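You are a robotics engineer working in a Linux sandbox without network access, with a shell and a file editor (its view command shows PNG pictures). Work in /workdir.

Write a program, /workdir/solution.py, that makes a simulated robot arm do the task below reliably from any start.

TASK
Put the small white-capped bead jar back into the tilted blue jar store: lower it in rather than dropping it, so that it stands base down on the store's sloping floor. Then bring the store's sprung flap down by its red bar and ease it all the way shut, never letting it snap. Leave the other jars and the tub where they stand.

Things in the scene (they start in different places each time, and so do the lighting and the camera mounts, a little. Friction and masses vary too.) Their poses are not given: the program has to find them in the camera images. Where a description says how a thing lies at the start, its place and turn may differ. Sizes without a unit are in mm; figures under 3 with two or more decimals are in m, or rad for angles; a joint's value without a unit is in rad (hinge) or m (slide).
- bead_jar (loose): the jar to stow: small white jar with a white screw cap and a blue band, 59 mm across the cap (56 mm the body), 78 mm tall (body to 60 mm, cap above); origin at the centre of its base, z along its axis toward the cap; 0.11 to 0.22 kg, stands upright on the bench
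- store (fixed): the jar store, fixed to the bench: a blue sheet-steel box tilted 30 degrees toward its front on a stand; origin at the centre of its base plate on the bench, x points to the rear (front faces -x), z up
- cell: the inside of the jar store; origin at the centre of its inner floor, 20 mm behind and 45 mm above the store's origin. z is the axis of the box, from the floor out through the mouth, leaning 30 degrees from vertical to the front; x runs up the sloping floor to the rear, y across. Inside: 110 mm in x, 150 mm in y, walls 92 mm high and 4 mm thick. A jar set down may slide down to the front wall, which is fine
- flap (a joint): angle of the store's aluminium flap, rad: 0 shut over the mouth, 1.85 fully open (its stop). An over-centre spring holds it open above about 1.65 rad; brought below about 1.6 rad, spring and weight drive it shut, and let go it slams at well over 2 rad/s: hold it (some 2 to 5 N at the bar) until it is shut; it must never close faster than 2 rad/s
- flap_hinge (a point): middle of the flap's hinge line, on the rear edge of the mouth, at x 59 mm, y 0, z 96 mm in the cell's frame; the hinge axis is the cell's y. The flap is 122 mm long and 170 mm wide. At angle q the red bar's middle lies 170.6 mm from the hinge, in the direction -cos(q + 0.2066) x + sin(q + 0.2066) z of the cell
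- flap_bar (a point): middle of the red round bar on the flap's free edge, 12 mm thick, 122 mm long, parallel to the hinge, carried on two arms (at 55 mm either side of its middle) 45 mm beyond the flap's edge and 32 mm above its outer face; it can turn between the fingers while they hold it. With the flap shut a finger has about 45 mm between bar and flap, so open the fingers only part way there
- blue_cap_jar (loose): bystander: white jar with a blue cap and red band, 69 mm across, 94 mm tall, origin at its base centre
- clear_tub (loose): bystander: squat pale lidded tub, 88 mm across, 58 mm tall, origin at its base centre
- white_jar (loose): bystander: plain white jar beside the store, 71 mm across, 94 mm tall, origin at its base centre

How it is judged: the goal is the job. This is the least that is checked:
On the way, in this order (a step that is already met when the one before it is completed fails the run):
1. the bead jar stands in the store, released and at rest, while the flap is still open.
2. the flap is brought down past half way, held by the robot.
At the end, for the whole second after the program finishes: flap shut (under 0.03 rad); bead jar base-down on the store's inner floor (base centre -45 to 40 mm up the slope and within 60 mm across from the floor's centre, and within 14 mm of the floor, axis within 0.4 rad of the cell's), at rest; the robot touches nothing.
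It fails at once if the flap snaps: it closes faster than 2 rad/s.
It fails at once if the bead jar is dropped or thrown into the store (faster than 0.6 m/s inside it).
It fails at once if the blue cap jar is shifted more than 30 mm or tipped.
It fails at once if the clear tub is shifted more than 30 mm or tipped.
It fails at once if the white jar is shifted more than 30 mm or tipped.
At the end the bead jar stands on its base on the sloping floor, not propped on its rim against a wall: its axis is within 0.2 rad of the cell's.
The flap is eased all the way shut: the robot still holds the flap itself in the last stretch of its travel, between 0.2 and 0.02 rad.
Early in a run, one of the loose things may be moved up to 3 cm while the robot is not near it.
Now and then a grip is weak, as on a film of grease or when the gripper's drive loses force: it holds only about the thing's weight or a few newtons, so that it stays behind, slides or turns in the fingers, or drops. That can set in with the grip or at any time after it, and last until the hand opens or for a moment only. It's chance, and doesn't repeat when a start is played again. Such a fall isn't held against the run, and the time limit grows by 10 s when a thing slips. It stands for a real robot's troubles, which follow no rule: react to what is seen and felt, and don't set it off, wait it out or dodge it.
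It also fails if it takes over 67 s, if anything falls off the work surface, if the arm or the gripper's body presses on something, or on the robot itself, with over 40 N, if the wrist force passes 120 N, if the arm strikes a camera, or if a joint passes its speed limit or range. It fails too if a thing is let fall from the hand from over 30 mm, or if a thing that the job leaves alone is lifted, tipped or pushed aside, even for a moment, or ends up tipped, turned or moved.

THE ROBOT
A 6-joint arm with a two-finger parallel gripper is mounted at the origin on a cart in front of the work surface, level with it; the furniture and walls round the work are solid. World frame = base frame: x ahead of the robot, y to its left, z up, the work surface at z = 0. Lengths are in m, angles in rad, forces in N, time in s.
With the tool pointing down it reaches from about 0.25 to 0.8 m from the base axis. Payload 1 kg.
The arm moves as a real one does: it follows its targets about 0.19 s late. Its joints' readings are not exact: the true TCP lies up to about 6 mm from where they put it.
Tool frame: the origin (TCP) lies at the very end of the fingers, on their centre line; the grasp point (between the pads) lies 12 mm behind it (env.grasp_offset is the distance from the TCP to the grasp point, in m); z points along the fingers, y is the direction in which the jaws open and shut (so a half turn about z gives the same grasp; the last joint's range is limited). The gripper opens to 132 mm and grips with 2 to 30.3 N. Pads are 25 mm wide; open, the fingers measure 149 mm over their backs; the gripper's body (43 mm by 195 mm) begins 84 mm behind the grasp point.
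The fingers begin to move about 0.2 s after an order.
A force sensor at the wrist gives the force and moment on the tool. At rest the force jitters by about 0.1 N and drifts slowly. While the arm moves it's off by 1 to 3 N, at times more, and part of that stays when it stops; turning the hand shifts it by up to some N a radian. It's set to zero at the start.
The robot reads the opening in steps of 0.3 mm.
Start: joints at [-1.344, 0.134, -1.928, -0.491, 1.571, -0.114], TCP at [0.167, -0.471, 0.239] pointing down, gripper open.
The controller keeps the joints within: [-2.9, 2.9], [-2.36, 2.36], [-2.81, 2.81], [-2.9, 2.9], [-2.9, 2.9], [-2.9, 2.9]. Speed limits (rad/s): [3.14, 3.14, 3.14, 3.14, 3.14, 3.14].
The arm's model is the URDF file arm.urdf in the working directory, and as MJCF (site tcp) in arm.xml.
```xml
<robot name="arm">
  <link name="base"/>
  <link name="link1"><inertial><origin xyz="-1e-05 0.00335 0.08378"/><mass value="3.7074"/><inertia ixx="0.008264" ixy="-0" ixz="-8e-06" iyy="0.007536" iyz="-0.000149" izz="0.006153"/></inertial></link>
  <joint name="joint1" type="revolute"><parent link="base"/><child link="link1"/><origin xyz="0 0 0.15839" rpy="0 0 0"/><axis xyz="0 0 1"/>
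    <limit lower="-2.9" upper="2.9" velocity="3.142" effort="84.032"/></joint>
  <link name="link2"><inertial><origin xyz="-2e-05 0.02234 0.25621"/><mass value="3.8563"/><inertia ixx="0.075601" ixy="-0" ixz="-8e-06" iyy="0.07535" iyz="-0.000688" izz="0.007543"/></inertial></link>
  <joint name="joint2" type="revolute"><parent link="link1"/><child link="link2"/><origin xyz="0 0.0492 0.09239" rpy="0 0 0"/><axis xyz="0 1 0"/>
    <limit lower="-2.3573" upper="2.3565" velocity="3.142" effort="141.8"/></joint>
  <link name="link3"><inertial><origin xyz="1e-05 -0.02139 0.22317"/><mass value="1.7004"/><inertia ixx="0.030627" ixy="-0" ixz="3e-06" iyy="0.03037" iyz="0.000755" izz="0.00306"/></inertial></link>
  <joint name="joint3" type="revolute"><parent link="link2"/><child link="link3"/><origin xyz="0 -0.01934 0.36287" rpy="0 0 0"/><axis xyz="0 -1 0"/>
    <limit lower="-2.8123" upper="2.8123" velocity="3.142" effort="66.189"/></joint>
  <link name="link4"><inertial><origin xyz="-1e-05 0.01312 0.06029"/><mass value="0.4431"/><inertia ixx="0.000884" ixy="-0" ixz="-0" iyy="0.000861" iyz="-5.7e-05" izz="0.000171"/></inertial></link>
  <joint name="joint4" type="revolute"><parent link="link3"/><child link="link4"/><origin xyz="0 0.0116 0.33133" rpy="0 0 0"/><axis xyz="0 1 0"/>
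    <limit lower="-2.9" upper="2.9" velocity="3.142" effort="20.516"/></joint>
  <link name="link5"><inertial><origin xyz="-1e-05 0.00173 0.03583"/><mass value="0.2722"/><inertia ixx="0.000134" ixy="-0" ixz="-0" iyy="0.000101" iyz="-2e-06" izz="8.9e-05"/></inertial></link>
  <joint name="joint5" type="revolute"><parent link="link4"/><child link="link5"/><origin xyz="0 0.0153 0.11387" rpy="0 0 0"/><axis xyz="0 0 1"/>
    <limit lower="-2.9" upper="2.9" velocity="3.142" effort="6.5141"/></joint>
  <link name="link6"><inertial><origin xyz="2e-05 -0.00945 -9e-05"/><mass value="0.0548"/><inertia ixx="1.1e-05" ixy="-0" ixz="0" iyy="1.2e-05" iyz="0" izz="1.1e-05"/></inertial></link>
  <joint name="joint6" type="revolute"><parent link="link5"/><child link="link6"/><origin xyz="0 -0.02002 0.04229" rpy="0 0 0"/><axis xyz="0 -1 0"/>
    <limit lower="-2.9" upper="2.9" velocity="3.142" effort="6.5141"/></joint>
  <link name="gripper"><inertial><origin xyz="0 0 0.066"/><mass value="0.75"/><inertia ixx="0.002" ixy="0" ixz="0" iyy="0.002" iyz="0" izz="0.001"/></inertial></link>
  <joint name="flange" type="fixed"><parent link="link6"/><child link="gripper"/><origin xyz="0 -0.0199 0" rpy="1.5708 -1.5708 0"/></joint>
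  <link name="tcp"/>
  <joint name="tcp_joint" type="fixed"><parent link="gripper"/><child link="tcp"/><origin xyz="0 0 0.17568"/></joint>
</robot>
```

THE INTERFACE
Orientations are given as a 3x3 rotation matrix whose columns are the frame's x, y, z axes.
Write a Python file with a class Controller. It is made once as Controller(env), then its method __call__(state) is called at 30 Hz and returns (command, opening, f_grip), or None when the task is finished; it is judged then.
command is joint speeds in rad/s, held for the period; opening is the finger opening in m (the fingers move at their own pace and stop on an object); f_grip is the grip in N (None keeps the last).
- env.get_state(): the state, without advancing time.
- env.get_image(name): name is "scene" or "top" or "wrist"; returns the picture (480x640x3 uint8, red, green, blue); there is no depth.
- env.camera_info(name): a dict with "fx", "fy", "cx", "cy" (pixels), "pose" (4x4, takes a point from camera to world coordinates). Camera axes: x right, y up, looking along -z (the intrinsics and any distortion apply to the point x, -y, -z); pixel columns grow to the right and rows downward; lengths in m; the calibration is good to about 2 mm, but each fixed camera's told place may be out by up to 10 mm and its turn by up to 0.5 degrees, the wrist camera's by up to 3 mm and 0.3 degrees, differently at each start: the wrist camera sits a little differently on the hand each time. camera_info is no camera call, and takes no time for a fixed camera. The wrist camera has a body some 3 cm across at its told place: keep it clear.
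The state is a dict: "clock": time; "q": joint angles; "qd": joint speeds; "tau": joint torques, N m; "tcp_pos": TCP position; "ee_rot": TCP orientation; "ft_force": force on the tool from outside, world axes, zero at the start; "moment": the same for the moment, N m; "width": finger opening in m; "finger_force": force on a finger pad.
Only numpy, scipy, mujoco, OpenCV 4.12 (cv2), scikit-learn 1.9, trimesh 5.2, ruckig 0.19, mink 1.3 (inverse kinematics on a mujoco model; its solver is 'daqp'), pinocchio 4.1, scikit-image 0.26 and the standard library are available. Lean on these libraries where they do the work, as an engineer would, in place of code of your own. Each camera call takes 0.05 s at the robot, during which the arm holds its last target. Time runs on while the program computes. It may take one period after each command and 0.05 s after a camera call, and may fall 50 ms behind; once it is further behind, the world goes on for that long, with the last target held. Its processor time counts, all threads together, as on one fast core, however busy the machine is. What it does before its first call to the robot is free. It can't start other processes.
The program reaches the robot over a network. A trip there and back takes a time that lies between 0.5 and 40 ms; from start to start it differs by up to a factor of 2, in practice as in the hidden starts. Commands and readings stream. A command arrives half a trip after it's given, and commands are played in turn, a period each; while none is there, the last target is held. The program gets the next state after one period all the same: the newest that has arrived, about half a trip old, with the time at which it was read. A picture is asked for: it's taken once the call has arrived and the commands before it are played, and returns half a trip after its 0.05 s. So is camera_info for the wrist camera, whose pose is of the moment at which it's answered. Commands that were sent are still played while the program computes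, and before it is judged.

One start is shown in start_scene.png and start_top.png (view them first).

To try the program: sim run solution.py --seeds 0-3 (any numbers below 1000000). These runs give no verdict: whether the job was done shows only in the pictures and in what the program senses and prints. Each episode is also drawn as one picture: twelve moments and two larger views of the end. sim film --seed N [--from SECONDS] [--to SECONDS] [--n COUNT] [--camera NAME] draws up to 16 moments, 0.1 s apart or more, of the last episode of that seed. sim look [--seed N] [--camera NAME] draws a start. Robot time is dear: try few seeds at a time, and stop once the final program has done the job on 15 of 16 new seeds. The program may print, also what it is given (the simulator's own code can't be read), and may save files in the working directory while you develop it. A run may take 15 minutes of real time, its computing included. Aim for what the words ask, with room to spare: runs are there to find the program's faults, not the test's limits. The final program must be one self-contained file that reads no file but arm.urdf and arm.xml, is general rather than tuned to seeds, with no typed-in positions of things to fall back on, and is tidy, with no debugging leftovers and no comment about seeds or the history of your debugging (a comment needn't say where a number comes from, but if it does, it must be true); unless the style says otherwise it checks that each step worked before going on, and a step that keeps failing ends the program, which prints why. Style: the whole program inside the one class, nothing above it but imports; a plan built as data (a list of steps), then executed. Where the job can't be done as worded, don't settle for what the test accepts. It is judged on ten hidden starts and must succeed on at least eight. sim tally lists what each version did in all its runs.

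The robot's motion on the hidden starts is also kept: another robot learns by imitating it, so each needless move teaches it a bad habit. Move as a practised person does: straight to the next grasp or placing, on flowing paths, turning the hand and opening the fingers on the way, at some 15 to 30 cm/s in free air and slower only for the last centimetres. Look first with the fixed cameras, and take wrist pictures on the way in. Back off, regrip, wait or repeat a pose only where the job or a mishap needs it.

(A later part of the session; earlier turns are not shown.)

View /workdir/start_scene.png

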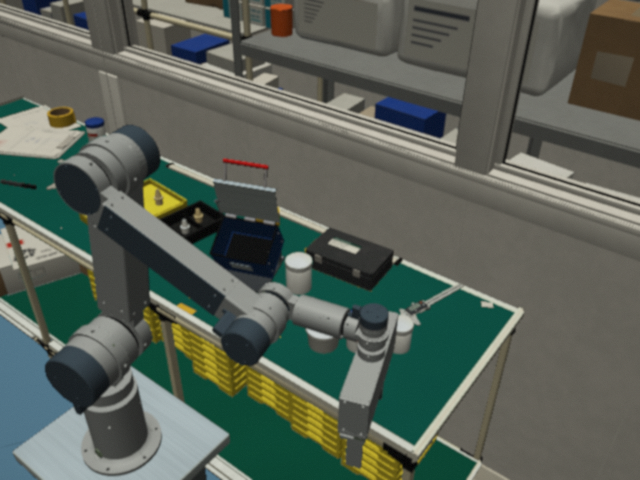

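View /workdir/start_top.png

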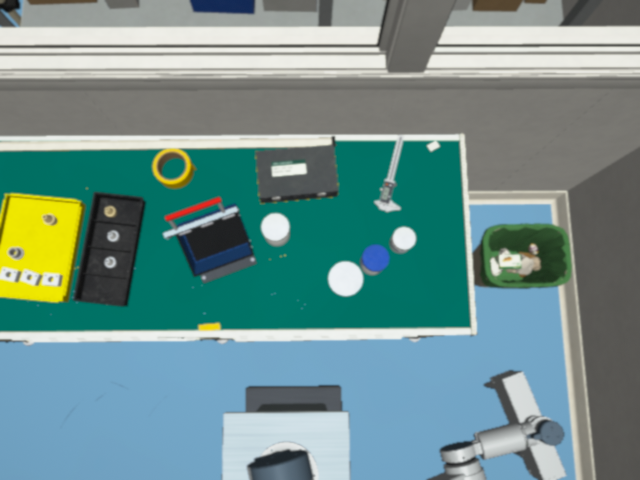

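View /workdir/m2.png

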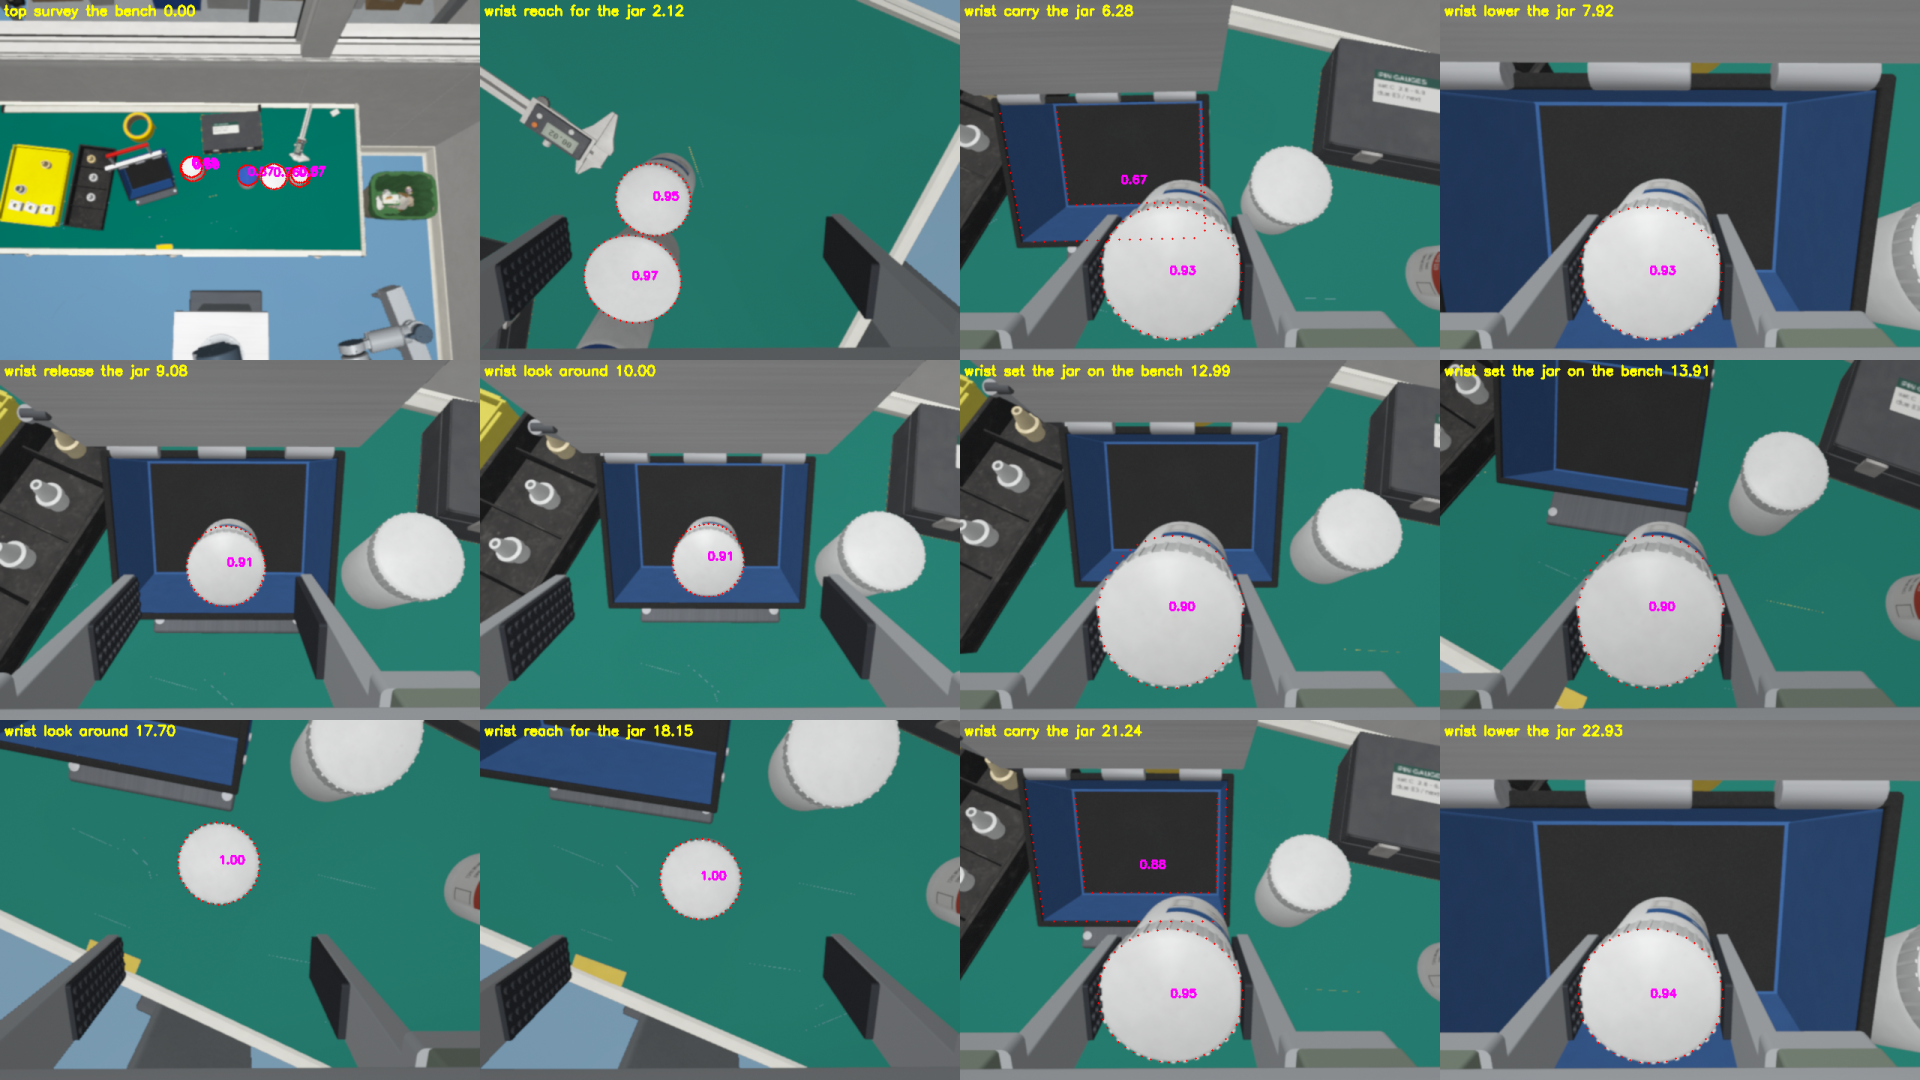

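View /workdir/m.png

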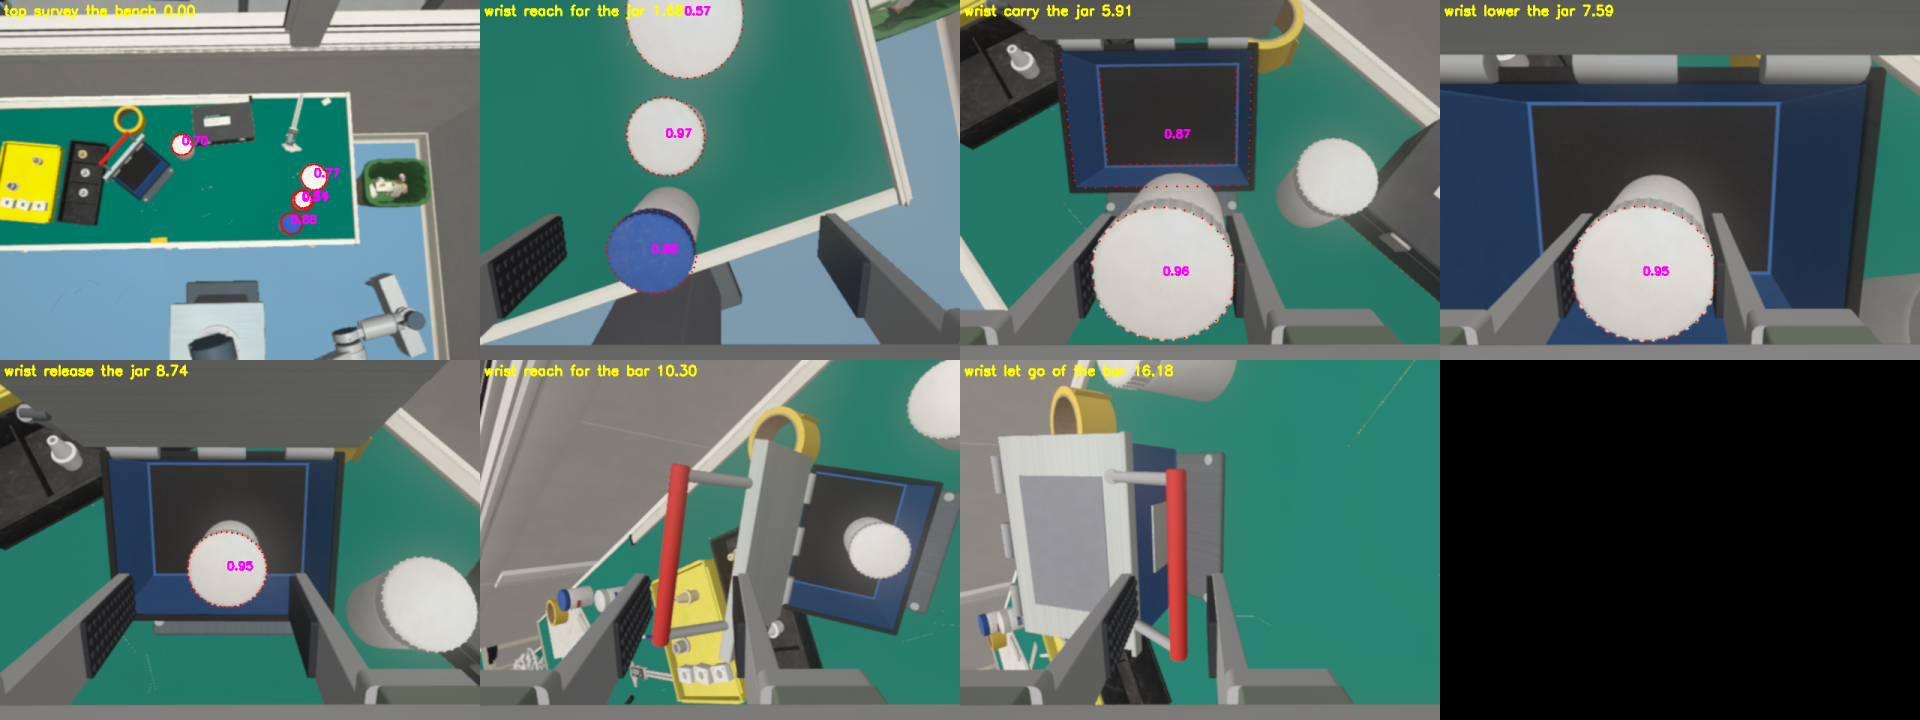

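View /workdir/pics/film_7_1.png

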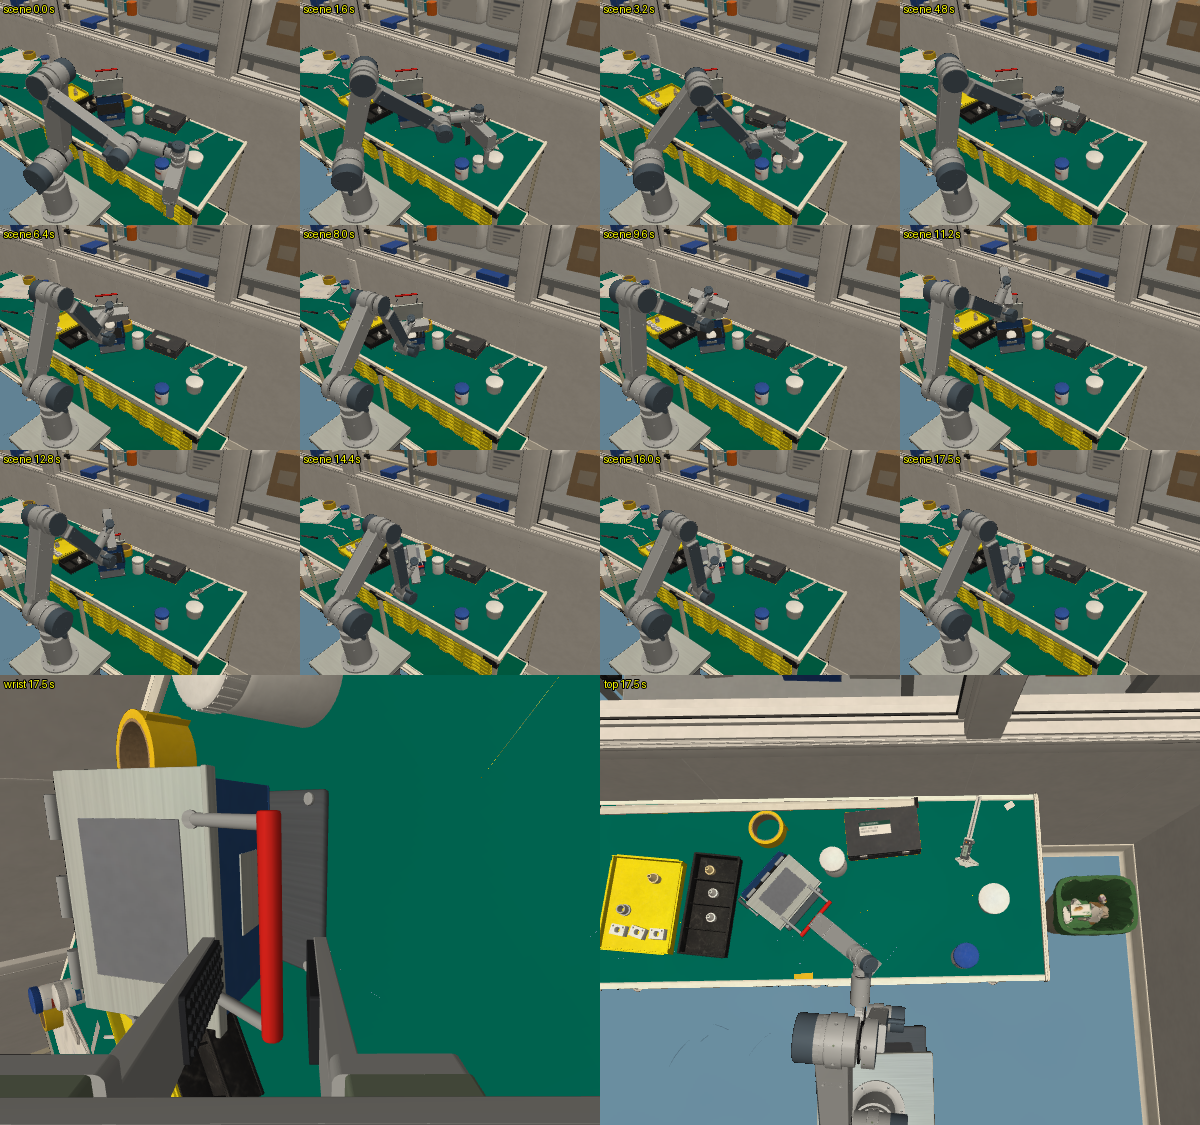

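```bash
cd /workdir; cat > dev/tr.py <<'E'
import sys,pickle,numpy as np
np.set_printoptions(precision=3,suppress=True,linewidth=200)
d=pickle.load(open(sys.argv[1],'rb'));a,b=float(sys.argv[2]),float(sys.argv[3]);n=int(sys.argv[4]) if len(sys.argv)>4 else 1
L=d['log']
for i,l in enumerate(L):
    if a<=l['clock']<=b and i%n==0 and i:
        dt=l['clock']-L[i-1]['clock']
        print('%.2f %-12s'%(l['clock'],l['cur'][:12]),l['tcp_pos'],'v%.2f'%(np.linalg.norm(l['tcp_pos']-L[i-1]['tcp_pos'])/dt),'e',((l['pose'][:3]-l['tcp_pos'])@l['ee_rot']*1000).round(1),'F',(l['ft_force']@l['ee_rot']).round(1),'w%.4f %.3f ff%.1f'%(l['width'],l['opening'],l['finger_force']),'q%.3f'%l['flap'],l['q'][2:4].round(2))
E
python dev/tr.py data/run_14786906.pkl 10.2 16.2 2;python dev/tr.py data/run_14786906.pkl 0 10.2 3
```

```text
10.20 reach for th [0.58  0.236 0.334] v0.13 e [  5.6 -21.4   0.5] F [ 0.  -1.  -0.2] w0.0421 0.042 ff0.0 q1.543 [-1.92 -1.25]
10.27 reach for th [0.583 0.24  0.34 ] v0.11 e [  3.1 -16.9   1.3] F [ 0.8 -0.7 -0.3] w0.0421 0.042 ff0.0 q1.572 [-1.91 -1.25]
10.38 reach for th [0.588 0.245 0.347] v0.08 e [ 0.7 -8.6  2.6] F [-0.  -0.6 -0. ] w0.0421 0.042 ff0.0 q1.586 [-1.89 -1.26]
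10.45 reach for th [0.589 0.246 0.35 ] v0.04 e [ 0.4 -7.1  4.6] F [-0.1 -1.  -0.2] w0.0421 0.042 ff0.0 q1.598 [-1.88 -1.26]
10.52 reach for th [0.59  0.247 0.351] v0.03 e [ 0.2 -7.3  9.3] F [ 0.3  0.1 -0. ] w0.0421 0.042 ff0.0 q1.606 [-1.88 -1.26]
10.58 reach for th [0.591 0.249 0.352] v0.04 e [ 0.1 -6.8 16.8] F [-0.   0.1  0.1] w0.0421 0.042 ff0.0 q1.615 [-1.87 -1.26]
10.65 reach for th [0.593 0.251 0.353] v0.06 e [ 0.  -4.2 25. ] F [-0.   0.  -0.3] w0.0421 0.042 ff0.0 q1.631 [-1.86 -1.27]
10.72 reach for th [0.597 0.256 0.351] v0.09 e [-0.1 -1.5 31.5] F [-0.  -0.1 -1.1] w0.0421 0.042 ff0.0 q1.653 [-1.85 -1.27]
10.78 reach for th [0.601 0.261 0.347] v0.13 e [-0.2  0.1 34.6] F [-0.4 -0.8  0.6] w0.0421 0.042 ff0.0 q1.679 [-1.84 -1.29]
10.85 reach for th [0.606 0.266 0.34 ] v0.15 e [-0.1  0.4 33.6] F [-1.  -0.5 -0.3] w0.0421 0.042 ff0.0 q1.707 [-1.82 -1.3 ]
10.92 reach for th [0.611 0.272 0.333] v0.16 e [ 0.   0.2 28.6] F [-0.1 -0.5  0.4] w0.0421 0.042 ff0.0 q1.739 [-1.81 -1.32]
10.98 reach for th [0.615 0.278 0.325] v0.15 e [ 0.2 -0.1 20.7] F [ 0.1 -0.2 -0.1] w0.0421 0.042 ff0.0 q1.771 [-1.79 -1.33]
11.05 grip the bar [0.619 0.282 0.319] v0.12 e [ 0.3 -0.5 12.5] F [-0.4 -0.3 -0.1] w0.0421 0.039 ff0.0 q1.800 [-1.78 -1.34]
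11.12 grip the bar [0.622 0.286 0.315] v0.08 e [ 0.4 -0.6  6.4] F [0.1 0.  0.5] w0.0421 0.033 ff0.0 q1.822 [-1.77 -1.35]
11.18 grip the bar [0.623 0.288 0.313] v0.04 e [ 0.4 -0.4  3.1] F [-0.2 -0.3  0.2] w0.0421 0.027 ff0.0 q1.836 [-1.77 -1.36]
11.25 grip the bar [0.624 0.288 0.312] v0.02 e [0.3 0.  1.8] F [0.  0.1 0.1] w0.0421 0.021 ff0.0 q1.843 [-1.76 -1.36]
11.32 grip the bar [0.625 0.289 0.312] v0.01 e [0.1 0.5 1.5] F [-0.  -0.2  0. ] w0.0384 0.015 ff0.0 q1.846 [-1.76 -1.36]
11.38 grip the bar [0.625 0.289 0.312] v0.00 e [-0.   0.7  1.4] F [ 0.3 -0.3  0.1] w0.0329 0.009 ff0.0 q1.847 [-1.76 -1.36]
11.45 grip the bar [0.625 0.289 0.312] v0.00 e [-0.1  0.8  1.2] F [ 0.3 -0.   0. ] w0.0271 0.003 ff0.0 q1.848 [-1.76 -1.36]
11.52 grip the bar [0.625 0.289 0.312] v0.00 e [-0.1  0.8  1.1] F [ 0.4 -0.1 -0.1] w0.0210 0.000 ff0.0 q1.849 [-1.76 -1.36]
11.58 grip the bar [0.625 0.288 0.31 ] v0.04 e [-0.5 -1.   0.2] F [ -7.9  23.  -14.6] w0.0153 0.000 ff10.6 q1.845 [-1.76 -1.36]
11.65 ease the fla [0.625 0.287 0.308] v0.02 e [-0.8 -3.  -0.6] F [ -8.1  30.  -30.9] w0.0108 0.000 ff26.8 q1.840 [-1.76 -1.36]
11.72 ease the fla [0.625 0.287 0.308] v0.00 e [-0.8 -2.6 -1.2] F [ -7.2  27.2 -31. ] w0.0108 0.000 ff26.7 q1.840 [-1.76 -1.36]
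11.78 ease the fla [0.625 0.287 0.308] v0.00 e [-0.7 -0.5 -3.4] F [ -7.2  27.3 -30.9] w0.0108 0.000 ff26.7 q1.840 [-1.76 -1.36]
11.85 ease the fla [0.625 0.287 0.308] v0.00 e [-0.7  4.2 -7.6] F [ -7.5  26.8 -30.8] w0.0108 0.000 ff26.7 q1.839 [-1.76 -1.36]
11.92 ease the fla [0.624 0.287 0.308] v0.01 e [ -0.6  10.9 -13. ] F [ -2.4  12.8 -13.8] w0.0108 0.000 ff27.1 q1.838 [-1.77 -1.36]
11.98 ease the fla [0.623 0.286 0.308] v0.03 e [ -0.5  17.9 -17.5] F [5.9 1.7 3. ] w0.0108 0.000 ff27.6 q1.828 [-1.77 -1.37]
12.05 ease the fla [0.62  0.282 0.308] v0.09 e [ -0.5  23.  -19.5] F [7.5 0.4 4.5] w0.0108 0.000 ff27.8 q1.800 [-1.79 -1.37]
12.12 ease the fla [0.615 0.277 0.307] v0.12 e [ -0.5  26.  -19.4] F [7.2 0.2 5.6] w0.0108 0.000 ff28.2 q1.755 [-1.81 -1.38]
12.18 ease the fla [0.61  0.27  0.306] v0.14 e [ -0.5  27.9 -18.3] F [6.9 0.3 4.9] w0.0108 0.000 ff28.0 q1.702 [-1.84 -1.39]
12.25 ease the fla [0.604 0.263 0.304] v0.14 e [ -0.6  29.6 -16.7] F [ 6.6 -0.5  4. ] w0.0108 0.000 ff28.2 q1.647 [-1.87 -1.4 ]
12.32 ease the fla [0.598 0.256 0.302] v0.14 e [ -0.6  31.1 -14.9] F [6.5 0.3 4.7] w0.0108 0.000 ff28.1 q1.591 [-1.9  -1.41]
12.38 ease the fla [0.592 0.249 0.299] v0.15 e [ -0.6  32.1 -13.1] F [ 6.2 -1.   2.1] w0.0108 0.000 ff28.0 q1.533 [-1.93 -1.43]
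12.45 ease the fla [0.586 0.242 0.295] v0.14 e [ -0.7  33.5 -11. ] F [ 5.6 -2.1  1.3] w0.0108 0.000 ff28.3 q1.478 [-1.96 -1.44]
12.52 ease the fla [0.581 0.235 0.291] v0.15 e [-0.7 34.3 -9.1] F [ 4.8 -2.2  0.6] w0.0108 0.000 ff28.0 q1.420 [-1.99 -1.46]
12.58 ease the fla [0.575 0.229 0.287] v0.15 e [-0.7 34.8 -7.3] F [ 5.1 -1.9  1.8] w0.0108 0.000 ff28.0 q1.362 [-2.02 -1.48]
12.65 ease the fla [0.57  0.223 0.281] v0.15 e [-0.7 35.3 -5.3] F [ 4.8 -2.   0.3] w0.0108 0.000 ff28.0 q1.304 [-2.04 -1.49]
12.72 ease the fla [0.565 0.216 0.276] v0.15 e [-0.8 35.6 -3.4] F [ 4.4 -1.4 -1.1] w0.0108 0.000 ff28.0 q1.246 [-2.07 -1.51]
12.78 ease the fla [0.56 0.21 0.27] v0.14 e [-0.8 35.9 -1.2] F [ 4.2 -1.3  0.5] w0.0108 0.000 ff28.0 q1.188 [-2.1  -1.54]
12.85 ease the fla [0.555 0.205 0.264] v0.15 e [-0.8 36.3  1.7] F [ 5.8 -1.   5.7] w0.0108 0.000 ff28.0 q1.131 [-2.12 -1.56]
12.92 ease the fla [0.55  0.199 0.257] v0.14 e [-0.9 36.9  4.4] F [ 5.6 -1.4  2. ] w0.0108 0.000 ff28.0 q1.077 [-2.15 -1.58]
12.98 ease the fla [0.547 0.195 0.251] v0.13 e [-1.  38.   6.7] F [ 3.7 -0.6 -5.6] w0.0108 0.000 ff28.1 q1.026 [-2.17 -1.61]
13.05 ease the fla [0.543 0.19  0.244] v0.14 e [-1.1 38.2  8.5] F [ 0.1  0.1 -8.7] w0.0108 0.000 ff28.0 q0.971 [-2.19 -1.64]
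13.12 ease the fla [0.539 0.186 0.236] v0.15 e [-1.1 38.1 10. ] F [ -1.6   1.2 -13.3] w0.0108 0.000 ff28.0 q0.914 [-2.21 -1.67]
13.18 ease the fla [0.536 0.182 0.227] v0.15 e [-1.1 37.4 11.3] F [ -3.2   2.9 -16.1] w0.0108 0.000 ff28.0 q0.854 [-2.22 -1.7 ]
13.25 ease the fla [0.533 0.178 0.218] v0.16 e [-1.1 36.2 12.5] F [ -2.8   3.1 -14.8] w0.0108 0.000 ff28.0 q0.792 [-2.24 -1.72]
13.32 ease the fla [0.53  0.175 0.208] v0.16 e [-0.9 34.8 13.8] F [ -1.8   3.  -10. ] w0.0108 0.000 ff28.0 q0.729 [-2.25 -1.75]
13.38 ease the fla [0.527 0.172 0.199] v0.15 e [-0.8 33.5 15.4] F [-0.8  2.3 -5.3] w0.0108 0.000 ff28.0 q0.668 [-2.26 -1.78]
13.45 ease the fla [0.525 0.169 0.189] v0.15 e [-0.8 32.4 17.1] F [ 0.4  1.3 -3.7] w0.0108 0.000 ff28.0 q0.609 [-2.27 -1.82]
13.52 ease the fla [0.523 0.167 0.18 ] v0.15 e [-0.7 31.3 18.8] F [ 0.1  1.4 -2.1] w0.0108 0.000 ff28.0 q0.551 [-2.28 -1.85]
13.58 ease the fla [0.522 0.166 0.17 ] v0.15 e [-0.6 29.9 20.4] F [-0.7  2.1 -3.3] w0.0108 0.000 ff28.0 q0.492 [-2.28 -1.88]
13.65 ease the fla [0.521 0.165 0.16 ] v0.15 e [-0.6 28.3 21.8] F [-0.3  2.6 -3. ] w0.0108 0.000 ff28.0 q0.432 [-2.29 -1.91]
13.72 ease the fla [0.52  0.164 0.149] v0.16 e [-0.4 26.1 23. ] F [5.3 0.4 0.3] w0.0108 0.000 ff28.0 q0.371 [-2.29 -1.95]
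13.78 ease the fla [0.519 0.163 0.139] v0.16 e [-0.3 22.7 22.9] F [ 5.6  1.8 -2.4] w0.0108 0.000 ff28.0 q0.310 [-2.28 -1.98]
13.85 ease the fla [0.52  0.164 0.129] v0.15 e [-0.2 18.2 19.9] F [ 0.6  1.  -0. ] w0.0108 0.000 ff28.0 q0.251 [-2.28 -2.01]
13.92 ease the fla [0.52  0.164 0.119] v0.14 e [-0.  13.  15.4] F [-1.3 -1.8  2.1] w0.0108 0.000 ff28.0 q0.195 [-2.27 -2.03]
13.98 ease the fla [0.52  0.165 0.112] v0.11 e [ 0.1  8.9 11.1] F [-1.6 -1.8  1.6] w0.0108 0.000 ff28.0 q0.150 [-2.26 -2.05]
14.05 ease the fla [0.521 0.165 0.106] v0.08 e [0.2 6.2 8.2] F [-0.9 -0.8  0.5] w0.0108 0.000 ff28.0 q0.117 [-2.25 -2.06]
14.12 ease the fla [0.521 0.166 0.102] v0.05 e [0.2 4.7 6.6] F [-1.8 -0.3  0.8] w0.0108 0.000 ff28.0 q0.096 [-2.25 -2.07]
14.18 ease the fla [0.521 0.166 0.1  ] v0.04 e [0.2 4.  6. ] F [-1.5 -0.2 -0.1] w0.0108 0.000 ff28.0 q0.080 [-2.25 -2.08]
14.25 ease the fla [0.522 0.166 0.098] v0.03 e [0.2 3.6 5.7] F [-2.8  0.8 -1.3] w0.0108 0.000 ff28.0 q0.068 [-2.24 -2.09]
14.32 ease the fla [0.522 0.167 0.096] v0.03 e [0.2 3.3 5.5] F [-3.6  2.2 -1.3] w0.0108 0.000 ff28.0 q0.057 [-2.24 -2.09]
14.38 ease the fla [0.522 0.167 0.094] v0.03 e [0.2 3.  5.4] F [-3.9  2.4 -1.3] w0.0108 0.000 ff28.0 q0.046 [-2.24 -2.09]
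14.45 ease the fla [0.522 0.167 0.092] v0.03 e [0.2 2.9 5.2] F [-4.6  2.7 -1.2] w0.0108 0.000 ff28.0 q0.035 [-2.23 -2.1 ]
14.52 ease the fla [0.523 0.168 0.09 ] v0.03 e [0.2 2.7 5.1] F [-4.6  2.8 -1.3] w0.0108 0.000 ff28.0 q0.024 [-2.23 -2.1 ]
14.58 ease the fla [0.523 0.168 0.089] v0.03 e [0.2 2.6 5. ] F [-4.6  2.9 -1.2] w0.0108 0.000 ff28.0 q0.014 [-2.23 -2.1 ]
14.65 ease the fla [0.523 0.169 0.087] v0.03 e [0.2 2.6 5. ] F [-4.2  3.  -1.7] w0.0108 0.000 ff28.0 q0.004 [-2.23 -2.11]
14.72 ease the fla [0.524 0.169 0.085] v0.03 e [0.2 2.6 5. ] F [-4.1  2.9 -1.7] w0.0108 0.000 ff28.0 q-0.006 [-2.22 -2.11]
14.78 ease the fla [0.524 0.169 0.084] v0.03 e [0.2 2.6 5. ] F [-4.1  3.1 -1.5] w0.0108 0.000 ff28.0 q-0.015 [-2.22 -2.11]
14.85 ease the fla [0.524 0.17  0.083] v0.01 e [-0.1  0.3  0.3] F [ -9.7   5.7 -20.4] w0.0108 0.000 ff28.0 q-0.021 [-2.22 -2.12]
14.92 let go of th [0.525 0.17  0.083] v0.00 e [-0.1  0.3  0.2] F [-10.    3.5 -24.4] w0.0108 0.036 ff28.0 q-0.021 [-2.22 -2.13]
14.98 let go of th [0.525 0.17  0.083] v0.00 e [-0.1  0.3  0.2] F [-10.    3.8 -23.9] w0.0108 0.036 ff28.0 q-0.021 [-2.22 -2.13]
15.05 let go of th [0.525 0.17  0.083] v0.00 e [-0.1  0.3  0.2] F [-10.2   4.  -24. ] w0.0108 0.036 ff28.0 q-0.021 [-2.22 -2.13]
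15.12 let go of th [0.525 0.17  0.083] v0.00 e [-0.1  0.3  0.2] F [-10.1   4.1 -24.1] w0.0108 0.036 ff28.0 q-0.021 [-2.22 -2.13]
15.18 let go of th [0.525 0.169 0.082] v0.01 e [-0.6 -0.6 -0.6] F [-0.2  0.4  0.2] w0.0189 0.036 ff0.0 q-0.027 [-2.21 -2.12]
15.25 let go of th [0.525 0.169 0.082] v0.00 e [-0.7 -0.6 -1.5] F [-0.3  0.2  0.6] w0.0308 0.036 ff0.0 q-0.027 [-2.21 -2.12]
15.32 let go of th [0.525 0.169 0.082] v0.00 e [-0.6 -0.8 -4.6] F [-0.1  0.1  0.7] w0.0347 0.036 ff0.0 q-0.029 [-2.21 -2.12]
15.38 let go of th [0.525 0.169 0.082] v0.01 e [ -0.7  -0.5 -10.8] F [0.3 0.2 0.3] w0.0358 0.036 ff0.0 q-0.027 [-2.21 -2.12]
15.45 let go of th [0.525 0.169 0.084] v0.03 e [ -0.7   1.  -19. ] F [0.5 0.1 0.1] w0.0360 0.036 ff0.0 q-0.017 [-2.22 -2.12]
15.52 let go of th [0.523 0.169 0.087] v0.06 e [  0.3   2.  -26.6] F [-0.4 -0.2  0.8] w0.0360 0.036 ff0.0 q0.001 [-2.22 -2.11]
15.58 let go of th [0.52  0.166 0.091] v0.10 e [  1.    1.8 -31.2] F [-0.2  0.7  0.4] w0.0360 0.036 ff0.0 q0.031 [-2.24 -2.11]
15.65 let go of th [0.516 0.161 0.096] v0.13 e [  1.    1.5 -31.9] F [-0.4  0.2  0.6] w0.0360 0.036 ff0.0 q0.072 [-2.26 -2.1 ]
15.72 let go of th [0.512 0.156 0.103] v0.15 e [  0.7   1.6 -28.4] F [-0.3  0.2  0.7] w0.0360 0.036 ff0.0 q0.117 [-2.29 -2.08]
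15.78 let go of th [0.507 0.15  0.11 ] v0.15 e [  0.4   1.8 -21.5] F [-0.1  0.6  0.5] w0.0360 0.036 ff0.0 q0.160 [-2.31 -2.07]
15.85 let go of th [0.504 0.145 0.117] v0.12 e [  0.2   2.1 -13.6] F [-0.2 -0.3 -0.5] w0.0360 0.036 ff0.0 q0.196 [-2.33 -2.06]
15.92 let go of th [0.501 0.142 0.121] v0.09 e [ 0.   2.3 -7.2] F [-0.1 -0.3  0. ] w0.0360 0.036 ff0.0 q0.221 [-2.35 -2.05]
15.98 let go of th [0.499 0.14  0.124] v0.05 e [-0.1  2.1 -3.3] F [-0.1  0.1 -0.4] w0.0360 0.036 ff0.0 q0.235 [-2.36 -2.04]
16.05 let go of th [0.498 0.138 0.125] v0.02 e [-0.1  1.7 -1.5] F [-0.2  0.  -0.2] w0.0360 0.036 ff0.0 q0.240 [-2.36 -2.04]
16.12 let go of th [0.498 0.138 0.125] v0.01 e [-0.1  1.1 -0.9] F [0.1 0.2 0. ] w0.0360 0.036 ff0.0 q0.241 [-2.36 -2.03]
16.18 let go of th [0.497 0.137 0.125] v0.01 e [-0.   0.7 -0.6] F [-0.2 -0.1  0.1] w0.0360 0.036 ff0.0 q0.241 [-2.36 -2.03]
0.15 reach for th [ 0.167 -0.471  0.238] v0.00 e [-0.4 -1.9  0.5] F [ 0.  -0.1  0. ] w0.1318 0.132 ff0.0 q0.435 [-1.93 -0.49]
0.25 reach for th [ 0.167 -0.471  0.238] v0.00 e [-2.  -9.8  2.5] F [-0.1 -0.   0.5] w0.1318 0.132 ff0.0 q0.435 [-1.93 -0.49]
0.35 reach for th [ 0.169 -0.471  0.239] v0.03 e [ -5.9 -23.9   6.9] F [-0.2  0.2 -0.2] w0.1318 0.132 ff0.0 q0.436 [-1.93 -0.49]
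0.45 reach for th [ 0.176 -0.468  0.238] v0.11 e [ -8.8 -39.   11.5] F [-0.1  0.6 -0.8] w0.1318 0.132 ff0.0 q0.436 [-1.93 -0.5 ]
0.55 reach for th [ 0.189 -0.459  0.233] v0.19 e [ -8.  -50.4  13.4] F [-0.8 -0.3 -0.7] w0.1318 0.132 ff0.0 q0.433 [-1.95 -0.52]
0.65 reach for th [ 0.208 -0.448  0.228] v0.24 e [ -5.4 -56.4  15. ] F [-0.3 -0.3  0.8] w0.1318 0.132 ff0.0 q0.430 [-1.97 -0.53]
0.75 reach for th [ 0.229 -0.436  0.225] v0.26 e [ -2.  -58.6  17.5] F [-0.6 -0.9  1.3] w0.1318 0.132 ff0.0 q0.428 [-1.98 -0.55]
0.85 reach for th [ 0.252 -0.422  0.219] v0.28 e [  2.  -59.1  18.8] F [-0.2  0.1  0.1] w0.1318 0.132 ff0.0 q0.425 [-2.   -0.57]
0.95 reach for th [ 0.276 -0.408  0.213] v0.28 e [  6.3 -58.9  18.8] F [-0.2 -0.8  0. ] w0.1318 0.132 ff0.0 q0.420 [-2.   -0.59]
1.05 reach for th [ 0.299 -0.394  0.206] v0.28 e [ 10.6 -58.2  18.8] F [-0.4 -0.1 -0.6] w0.1318 0.132 ff0.0 q0.415 [-2.01 -0.61]
1.15 reach for th [ 0.322 -0.38   0.199] v0.28 e [ 15.6 -57.1  18.2] F [-0.3 -0.1  1. ] w0.1318 0.132 ff0.0 q0.408 [-2.01 -0.63]
1.25 reach for th [ 0.344 -0.364  0.191] v0.28 e [ 21.9 -55.2  16.1] F [-0.1 -1.  -0.1] w0.1318 0.132 ff0.0 q0.399 [-2.01 -0.65]
1.35 reach for th [ 0.367 -0.35   0.184] v0.28 e [ 26.1 -53.5  16. ] F [-0.1 -1.  -0.2] w0.1318 0.132 ff0.0 q0.392 [-1.99 -0.67]
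1.45 reach for th [ 0.391 -0.336  0.178] v0.28 e [ 29.6 -51.2  16.2] F [ 0.5 -2.3  0.4] w0.1318 0.132 ff0.0 q0.385 [-1.98 -0.68]
1.55 reach for th [ 0.414 -0.322  0.171] v0.28 e [ 31.1 -45.5  15.3] F [-0.2 -1.9 -0.1] w0.1318 0.132 ff0.0 q0.377 [-1.95 -0.69]
1.65 reach for th [ 0.437 -0.309  0.165] v0.26 e [ 27.9 -34.9  12.8] F [-0.4 -2.3  0.4] w0.1318 0.132 ff0.0 q0.369 [-1.93 -0.7 ]
1.81 reach for th [ 0.464 -0.292  0.157] v0.16 e [ 15.1 -13.5   6.8] F [ 0.2 -2.6 -0.2] w0.1318 0.088 ff0.0 q0.357 [-1.89 -0.71]
1.91 reach for th [ 0.474 -0.286  0.154] v0.09 e [13.  -4.6  5.2] F [ 0.7 -2.  -0.5] w0.1318 0.088 ff0.0 q0.353 [-1.88 -0.71]
2.01 reach for th [ 0.481 -0.285  0.153] v0.07 e [11.4  2.   9.1] F [ 0.6 -1.9  0.4] w0.1236 0.088 ff0.0 q0.349 [-1.86 -0.71]
2.11 reach for th [ 0.486 -0.286  0.15 ] v0.06 e [ 7.2  2.8 20.1] F [ 0.2 -2.1 -0.1] w0.1018 0.088 ff0.0 q0.345 [-1.84 -0.71]
2.21 reach for th [ 0.491 -0.29   0.144] v0.09 e [ 2.2  0.8 31.5] F [ 1.  -2.2 -0.5] w0.0897 0.088 ff0.0 q0.333 [-1.83 -0.72]
2.31 reach for th [ 0.493 -0.292  0.132] v0.13 e [-1.  -0.6 37.8] F [ 0.7 -1.9 -0.4] w0.0881 0.088 ff0.0 q0.311 [-1.83 -0.75]
2.41 reach for th [ 0.495 -0.293  0.118] v0.16 e [-3.5 -1.7 41.2] F [ 0.4 -1.6 -0.6] w0.0881 0.088 ff0.0 q0.283 [-1.84 -0.79]
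2.51 reach for th [ 0.495 -0.293  0.1  ] v0.18 e [-3.4 -1.6 41.3] F [-0.2 -2.4 -0.2] w0.0881 0.088 ff0.0 q0.248 [-1.85 -0.84]
2.61 reach for th [ 0.495 -0.293  0.082] v0.18 e [-3.3 -1.6 39.1] F [ 0.1 -1.9 -0.6] w0.0881 0.088 ff0.0 q0.213 [-1.85 -0.88]
2.71 reach for th [ 0.495 -0.293  0.064] v0.17 e [-3.2 -1.5 30.6] F [ 0.6 -1.3 -0.3] w0.0881 0.088 ff0.0 q0.180 [-1.86 -0.93]
2.81 reach for th [ 0.495 -0.293  0.049] v0.14 e [-2.7 -1.3 17.5] F [ 0.5 -1.5 -0.3] w0.0881 0.088 ff0.0 q0.150 [-1.86 -0.97]
2.91 grip the jar [ 0.494 -0.292  0.038] v0.08 e [-1.9 -1.   7.3] F [ 0.2 -1.4  0.6] w0.0881 0.068 ff0.0 q0.131 [-1.86 -0.99]
3.01 grip the jar [ 0.494 -0.292  0.034] v0.03 e [-1.3 -0.7  3. ] F [ 0.  -1.7  0.1] w0.0881 0.048 ff0.0 q0.123 [-1.87 -1.  ]
3.11 grip the jar [ 0.494 -0.292  0.033] v0.00 e [-1.2 -0.7  2.1] F [ 0.3 -1.8  0. ] w0.0807 0.028 ff0.0 q0.121 [-1.87 -1.  ]
3.21 grip the jar [ 0.494 -0.292  0.033] v0.00 e [-1.1 -0.6  1.8] F [ 0.8 -1.9  0.3] w0.0626 0.008 ff0.0 q0.120 [-1.87 -1.01]
3.31 carry the ja [ 0.494 -0.292  0.033] v0.00 e [-1.1 -0.6  0.9] F [-0.3 -2.4 -2.2] w0.0560 0.000 ff28.0 q0.120 [-1.87 -1.01]
3.41 carry the ja [ 0.494 -0.292  0.033] v0.00 e [-1.1 -0.6 -4.9] F [ 0.1 -2.  -3.1] w0.0560 0.000 ff28.0 q0.120 [-1.87 -1.01]
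3.51 carry the ja [ 0.494 -0.292  0.033] v0.00 e [ -1.   -0.6 -18.5] F [ 1.6 -1.4 -3.1] w0.0560 0.000 ff28.0 q0.120 [-1.87 -1.01]
3.61 carry the ja [ 0.491 -0.29   0.035] v0.06 e [  1.6   0.5 -38.1] F [ 0.1 -2.   3.9] w0.0560 0.000 ff28.0 q0.124 [-1.87 -0.99]
3.71 carry the ja [ 0.49  -0.289  0.047] v0.16 e [  2.    0.7 -52.3] F [ 0.7 -1.9  2.9] w0.0560 0.000 ff28.0 q0.148 [-1.87 -0.95]
3.81 carry the ja [ 0.489 -0.288  0.066] v0.21 e [  3.2   1.2 -61.5] F [ 0.  -1.6  2.9] w0.0560 0.000 ff28.0 q0.183 [-1.87 -0.9 ]
3.91 carry the ja [ 0.489 -0.289  0.091] v0.26 e [  3.    0.3 -62.9] F [-0.5 -1.6  2.5] w0.0560 0.000 ff28.0 q0.230 [-1.86 -0.84]
4.01 carry the ja [ 0.49  -0.289  0.118] v0.27 e [  1.6  -5.7 -55.4] F [-0.2 -2.1  2.5] w0.0560 0.000 ff28.0 q0.283 [-1.84 -0.77]
4.11 carry the ja [ 0.491 -0.288  0.144] v0.25 e [ -0.1 -18.2 -41.4] F [ 1.2 -1.7  1.6] w0.0560 0.000 ff28.0 q0.333 [-1.82 -0.7 ]
4.21 carry the ja [ 0.492 -0.283  0.164] v0.20 e [ -1.5 -33.9 -24.9] F [ 1.  -0.9  1.7] w0.0560 0.000 ff28.0 q0.373 [-1.81 -0.65]
4.31 carry the ja [ 0.495 -0.271  0.179] v0.20 e [ -2.6 -48.9  -9.5] F [ 1.6 -0.8  1.7] w0.0560 0.000 ff28.0 q0.404 [-1.81 -0.63]
4.41 carry the ja [ 0.498 -0.252  0.187] v0.23 e [ -0.4 -57.4  -0.8] F [ 0.4 -1.3  0. ] w0.0560 0.000 ff28.0 q0.422 [-1.84 -0.62]
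4.51 carry the ja [ 0.499 -0.226  0.187] v0.26 e [  5.1 -59.6   2.1] F [ 0.3 -1.9  1.9] w0.0560 0.000 ff28.0 q0.428 [-1.87 -0.64]
4.61 carry the ja [ 0.502 -0.199  0.188] v0.27 e [ 10.2 -59.7   4.5] F [ 1.1 -1.4  1.4] w0.0560 0.000 ff28.0 q0.434 [-1.91 -0.66]
4.71 carry the ja [ 0.505 -0.172  0.188] v0.28 e [ 15.  -58.8   6.8] F [ 1.2 -0.2  2.5] w0.0560 0.000 ff28.0 q0.440 [-1.95 -0.7 ]
4.81 carry the ja [ 0.508 -0.144  0.188] v0.28 e [ 19.7 -57.3   8.9] F [ 0.4 -1.7  1.5] w0.0560 0.000 ff28.0 q0.446 [-1.99 -0.73]
4.91 carry the ja [ 0.511 -0.117  0.188] v0.28 e [ 24.1 -55.4  11. ] F [-0.  -1.2  2.2] w0.0560 0.000 ff28.0 q0.454 [-2.03 -0.78]
5.01 carry the ja [ 0.514 -0.089  0.188] v0.28 e [ 28.3 -53.   13. ] F [ 0.3 -1.8  1.5] w0.0560 0.000 ff28.0 q0.461 [-2.06 -0.83]
5.11 carry the ja [ 0.517 -0.061  0.188] v0.28 e [ 32.1 -50.3  15. ] F [ 0.4 -1.7  1.8] w0.0560 0.000 ff28.0 q0.470 [-2.09 -0.89]
5.21 carry the ja [ 0.52  -0.033  0.19 ] v0.28 e [ 34.4 -46.3  18. ] F [ 0.5 -1.7  2.3] w0.0560 0.000 ff28.0 q0.485 [-2.12 -0.95]
5.31 carry the ja [ 0.524 -0.006  0.192] v0.27 e [ 34.9 -41.7  20.8] F [ 0.4 -2.2  1.7] w0.0560 0.000 ff28.0 q0.503 [-2.15 -1.02]
5.41 carry the ja [0.526 0.02  0.192] v0.26 e [ 36.4 -37.8  21.8] F [-0.8 -1.9  2.3] w0.0560 0.000 ff28.0 q0.516 [-2.17 -1.09]
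5.51 carry the ja [0.529 0.046 0.192] v0.25 e [ 38.2 -35.3  22.7] F [ 0.5 -1.9  1.7] w0.0560 0.000 ff28.0 q0.529 [-2.18 -1.15]
5.61 carry the ja [0.532 0.071 0.191] v0.26 e [ 40.6 -34.8  24.1] F [ 0.7 -1.6  2. ] w0.0560 0.000 ff28.0 q0.547 [-2.18 -1.21]
5.71 carry the ja [0.532 0.097 0.19 ] v0.26 e [ 44.2 -33.1  24.2] F [-1.  -2.   2.8] w0.0560 0.000 ff28.0 q0.559 [-2.18 -1.25]
5.81 carry the ja [0.534 0.124 0.189] v0.27 e [ 43.4 -30.9  23. ] F [-0.4 -2.2  1.9] w0.0560 0.000 ff28.0 q0.583 [-2.17 -1.28]
5.91 lower the ja [0.537 0.151 0.189] v0.27 e [ 36.2 -25.5  19.5] F [ 0.7 -2.9  2.4] w0.0560 0.000 ff28.0 q0.660 [-2.15 -1.31]
6.06 lower the ja [0.54  0.183 0.189] v0.16 e [ 19.  -10.3  12.7] F [ 1.1 -1.9  1.8] w0.0560 0.000 ff28.0 q0.722 [-2.12 -1.33]
6.16 lower the ja [0.543 0.196 0.19 ] v0.12 e [ 8.4 -0.6 18.6] F [ 0.8 -2.3  2.2] w0.0560 0.000 ff28.0 q0.755 [-2.1  -1.34]
6.26 lower the ja [0.547 0.204 0.188] v0.09 e [-1.2  4.6 29.2] F [ 1.3 -2.6  1.2] w0.0560 0.000 ff28.0 q0.770 [-2.09 -1.37]
6.36 lower the ja [0.552 0.207 0.179] v0.13 e [-3.4  4.  36.2] F [ 0.8 -2.4  1.5] w0.0560 0.000 ff28.0 q0.721 [-2.08 -1.42]
6.46 lower the ja [0.558 0.21  0.164] v0.17 e [-2.1  1.9 38.5] F [-0.3 -1.8  1.9] w0.0560 0.000 ff28.0 q0.614 [-2.07 -1.47]
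6.56 lower the ja [0.564 0.215 0.148] v0.18 e [-1.4  0.7 39.2] F [ 0.5 -2.1  1.8] w0.0560 0.000 ff28.0 q0.479 [-2.05 -1.51]
6.66 lower the ja [0.57  0.221 0.133] v0.18 e [-1.9  0.8 39.5] F [-0.4 -2.1  1.4] w0.0560 0.000 ff28.0 q0.319 [-2.03 -1.55]
6.76 lower the ja [0.576 0.227 0.117] v0.18 e [-1.9  0.8 37.4] F [ 0.4 -1.7  1.2] w0.0560 0.000 ff28.0 q0.121 [-2.   -1.58]
6.86 lower the ja [0.582 0.234 0.102] v0.17 e [-1.2  0.6 29. ] F [ 0.9 -2.   2.4] w0.0560 0.000 ff28.0 q-0.104 [-1.97 -1.61]
6.96 lower the ja [0.587 0.239 0.088] v0.14 e [ 0.   0.5 17.7] F [ 0.4 -2.6  2. ] w0.0560 0.000 ff28.0 q-0.306 [-1.94 -1.63]
7.06 lower the ja [0.59  0.242 0.079] v0.08 e [ 0.9  0.4 10.1] F [-0.1 -1.8  2.3] w0.0560 0.000 ff28.0 q-0.435 [-1.92 -1.64]
7.16 lower the ja [0.592 0.245 0.075] v0.04 e [0.3 0.1 7.4] F [ 0.1 -2.5  2.3] w0.0560 0.000 ff28.0 q-0.501 [-1.91 -1.65]
7.26 lower the ja [0.594 0.246 0.073] v0.03 e [-0.6 -0.2  6.8] F [ 0.  -2.   1.7] w0.0560 0.000 ff28.0 q-0.541 [-1.9  -1.65]
7.36 lower the ja [0.595 0.247 0.071] v0.03 e [-0.9 -0.3  6.5] F [-0.  -2.2  1. ] w0.0560 0.000 ff28.0 q-0.575 [-1.9  -1.65]
7.46 lower the ja [0.596 0.248 0.068] v0.03 e [-0.9 -0.3  6.2] F [ 0.3 -2.1  1.4] w0.0560 0.000 ff28.0 q-0.607 [-1.89 -1.66]
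7.56 lower the ja [0.596 0.249 0.066] v0.03 e [-0.9 -0.2  6. ] F [ 0.1 -1.9  1.5] w0.0560 0.000 ff28.0 q-0.637 [-1.88 -1.66]
7.71 release the  [0.599 0.251 0.066] v0.02 e [-2.4 -1.2 -0.3] F [ -0.3  -3.7 -18.9] w0.0560 0.080 ff28.0 q-0.665 [-1.87 -1.67]
7.81 release the  [0.6   0.251 0.066] v0.00 e [-2.7 -1.3 -0.3] F [ -0.   -3.1 -16.2] w0.0560 0.080 ff28.0 q-0.666 [-1.87 -1.67]
7.91 release the  [0.599 0.251 0.065] v0.02 e [-1.4 -0.9 -1.3] F [ 1.3 -1.5 -0.1] w0.0642 0.080 ff0.0 q-0.671 [-1.87 -1.66]
8.01 release the  [0.599 0.251 0.065] v0.00 e [-1.  -0.8 -3.4] F [ 1.5 -1.7 -0.1] w0.0778 0.080 ff0.0 q-0.671 [-1.87 -1.66]
8.11 release the  [0.598 0.251 0.065] v0.01 e [ -0.7  -0.5 -10.9] F [ 1.4 -1.8  0.1] w0.0797 0.080 ff0.0 q-0.662 [-1.88 -1.66]
8.21 release the  [0.596 0.25  0.067] v0.04 e [ -0.3   0.4 -24.4] F [ 1.2 -2.3  1.2] w0.0800 0.080 ff0.0 q-0.630 [-1.88 -1.65]
8.31 release the  [0.592 0.248 0.074] v0.10 e [ -0.3   1.5 -40.2] F [ 1.4 -2.6  0.8] w0.0800 0.080 ff0.0 q-0.536 [-1.9  -1.64]
8.41 release the  [0.587 0.242 0.087] v0.18 e [ -0.3   1.1 -52.5] F [ 1.7 -1.7  0.8] w0.0800 0.080 ff0.0 q-0.339 [-1.93 -1.62]
8.51 release the  [0.58  0.234 0.106] v0.24 e [ -0.8   0.7 -58.5] F [ 1.2 -1.9  0.8] w0.0800 0.080 ff0.0 q-0.044 [-1.97 -1.58]
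8.61 release the  [0.571 0.223 0.129] v0.27 e [ -1.7   0.3 -60.3] F [ 1.5 -2.6  1.1] w0.0800 0.080 ff0.0 q0.270 [-2.01 -1.53]
8.71 release the  [0.562 0.213 0.152] v0.28 e [ -2.4   0.  -58.7] F [ 1.1 -1.8  0.5] w0.0800 0.080 ff0.0 q0.518 [-2.05 -1.47]
8.87 reach for th [0.548 0.197 0.189] v0.24 e [ -3.2   0.1 -36.5] F [ 0.9 -2.2 -1.1] w0.0800 0.042 ff0.0 q0.760 [-2.1  -1.37]
8.97 reach for th [0.541 0.19  0.203] v0.16 e [ -0.3   0.4 -32. ] F [ 0.9 -1.8  0.2] w0.0800 0.042 ff0.0 q0.823 [-2.11 -1.32]
9.07 reach for th [0.536 0.184 0.217] v0.16 e [  6.    0.9 -22.7] F [ 1.  -1.9  0.1] w0.0718 0.042 ff0.0 q0.872 [-2.12 -1.27]
9.17 reach for th [0.533 0.181 0.23 ] v0.12 e [ 13.2   0.7 -13.4] F [ 1.2 -2.  -0.3] w0.0502 0.042 ff0.0 q0.922 [-2.12 -1.23]
9.27 reach for th [0.531 0.181 0.237] v0.07 e [ 22.6   0.3 -10.9] F [ 0.8 -2.5  0.8] w0.0431 0.042 ff0.0 q0.954 [-2.12 -1.21]
9.37 reach for th [0.534 0.183 0.245] v0.10 e [ 28.   -4.2 -10. ] F [ 0.4 -1.4 -0.1] w0.0421 0.042 ff0.0 q1.001 [-2.11 -1.21]
9.47 reach for th [0.54  0.188 0.255] v0.12 e [29.1 -9.6 -9. ] F [ 0.5 -2.   0.6] w0.0421 0.042 ff0.0 q1.064 [-2.09 -1.21]
9.57 reach for th [0.545 0.194 0.265] v0.13 e [ 28.4 -13.9  -7.9] F [ 1.  -1.9  0. ] w0.0421 0.042 ff0.0 q1.134 [-2.07 -1.21]
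9.67 reach for th [0.55  0.2   0.277] v0.15 e [ 25.9 -17.3  -5.8] F [ 0.5 -1.1  0.4] w0.0421 0.042 ff0.0 q1.209 [-2.05 -1.21]
9.77 reach for th [0.556 0.207 0.289] v0.14 e [ 22.8 -20.2  -3.8] F [ 0.5 -1.7 -0.7] w0.0421 0.042 ff0.0 q1.282 [-2.02 -1.22]
9.87 reach for th [0.562 0.214 0.299] v0.14 e [ 19.9 -23.2  -3. ] F [ 0.6 -1.2  0.1] w0.0421 0.042 ff0.0 q1.348 [-2.   -1.22]
9.97 reach for th [0.567 0.221 0.31 ] v0.14 e [ 16.5 -25.8  -2.3] F [-0.7 -0.6  0.6] w0.0421 0.042 ff0.0 q1.411 [-1.98 -1.23]
10.07 reach for th [0.573 0.227 0.32 ] v0.14 e [ 12.1 -26.4  -1.3] F [ 0.4 -0.7  0.5] w0.0421 0.042 ff0.0 q1.471 [-1.95 -1.24]
10.17 reach for th [0.579 0.234 0.331] v0.13 e [  7.1 -23.3   0. ] F [-0.2 -1.5 -0.3] w0.0421 0.042 ff0.0 q1.526 [-1.93 -1.25]
```

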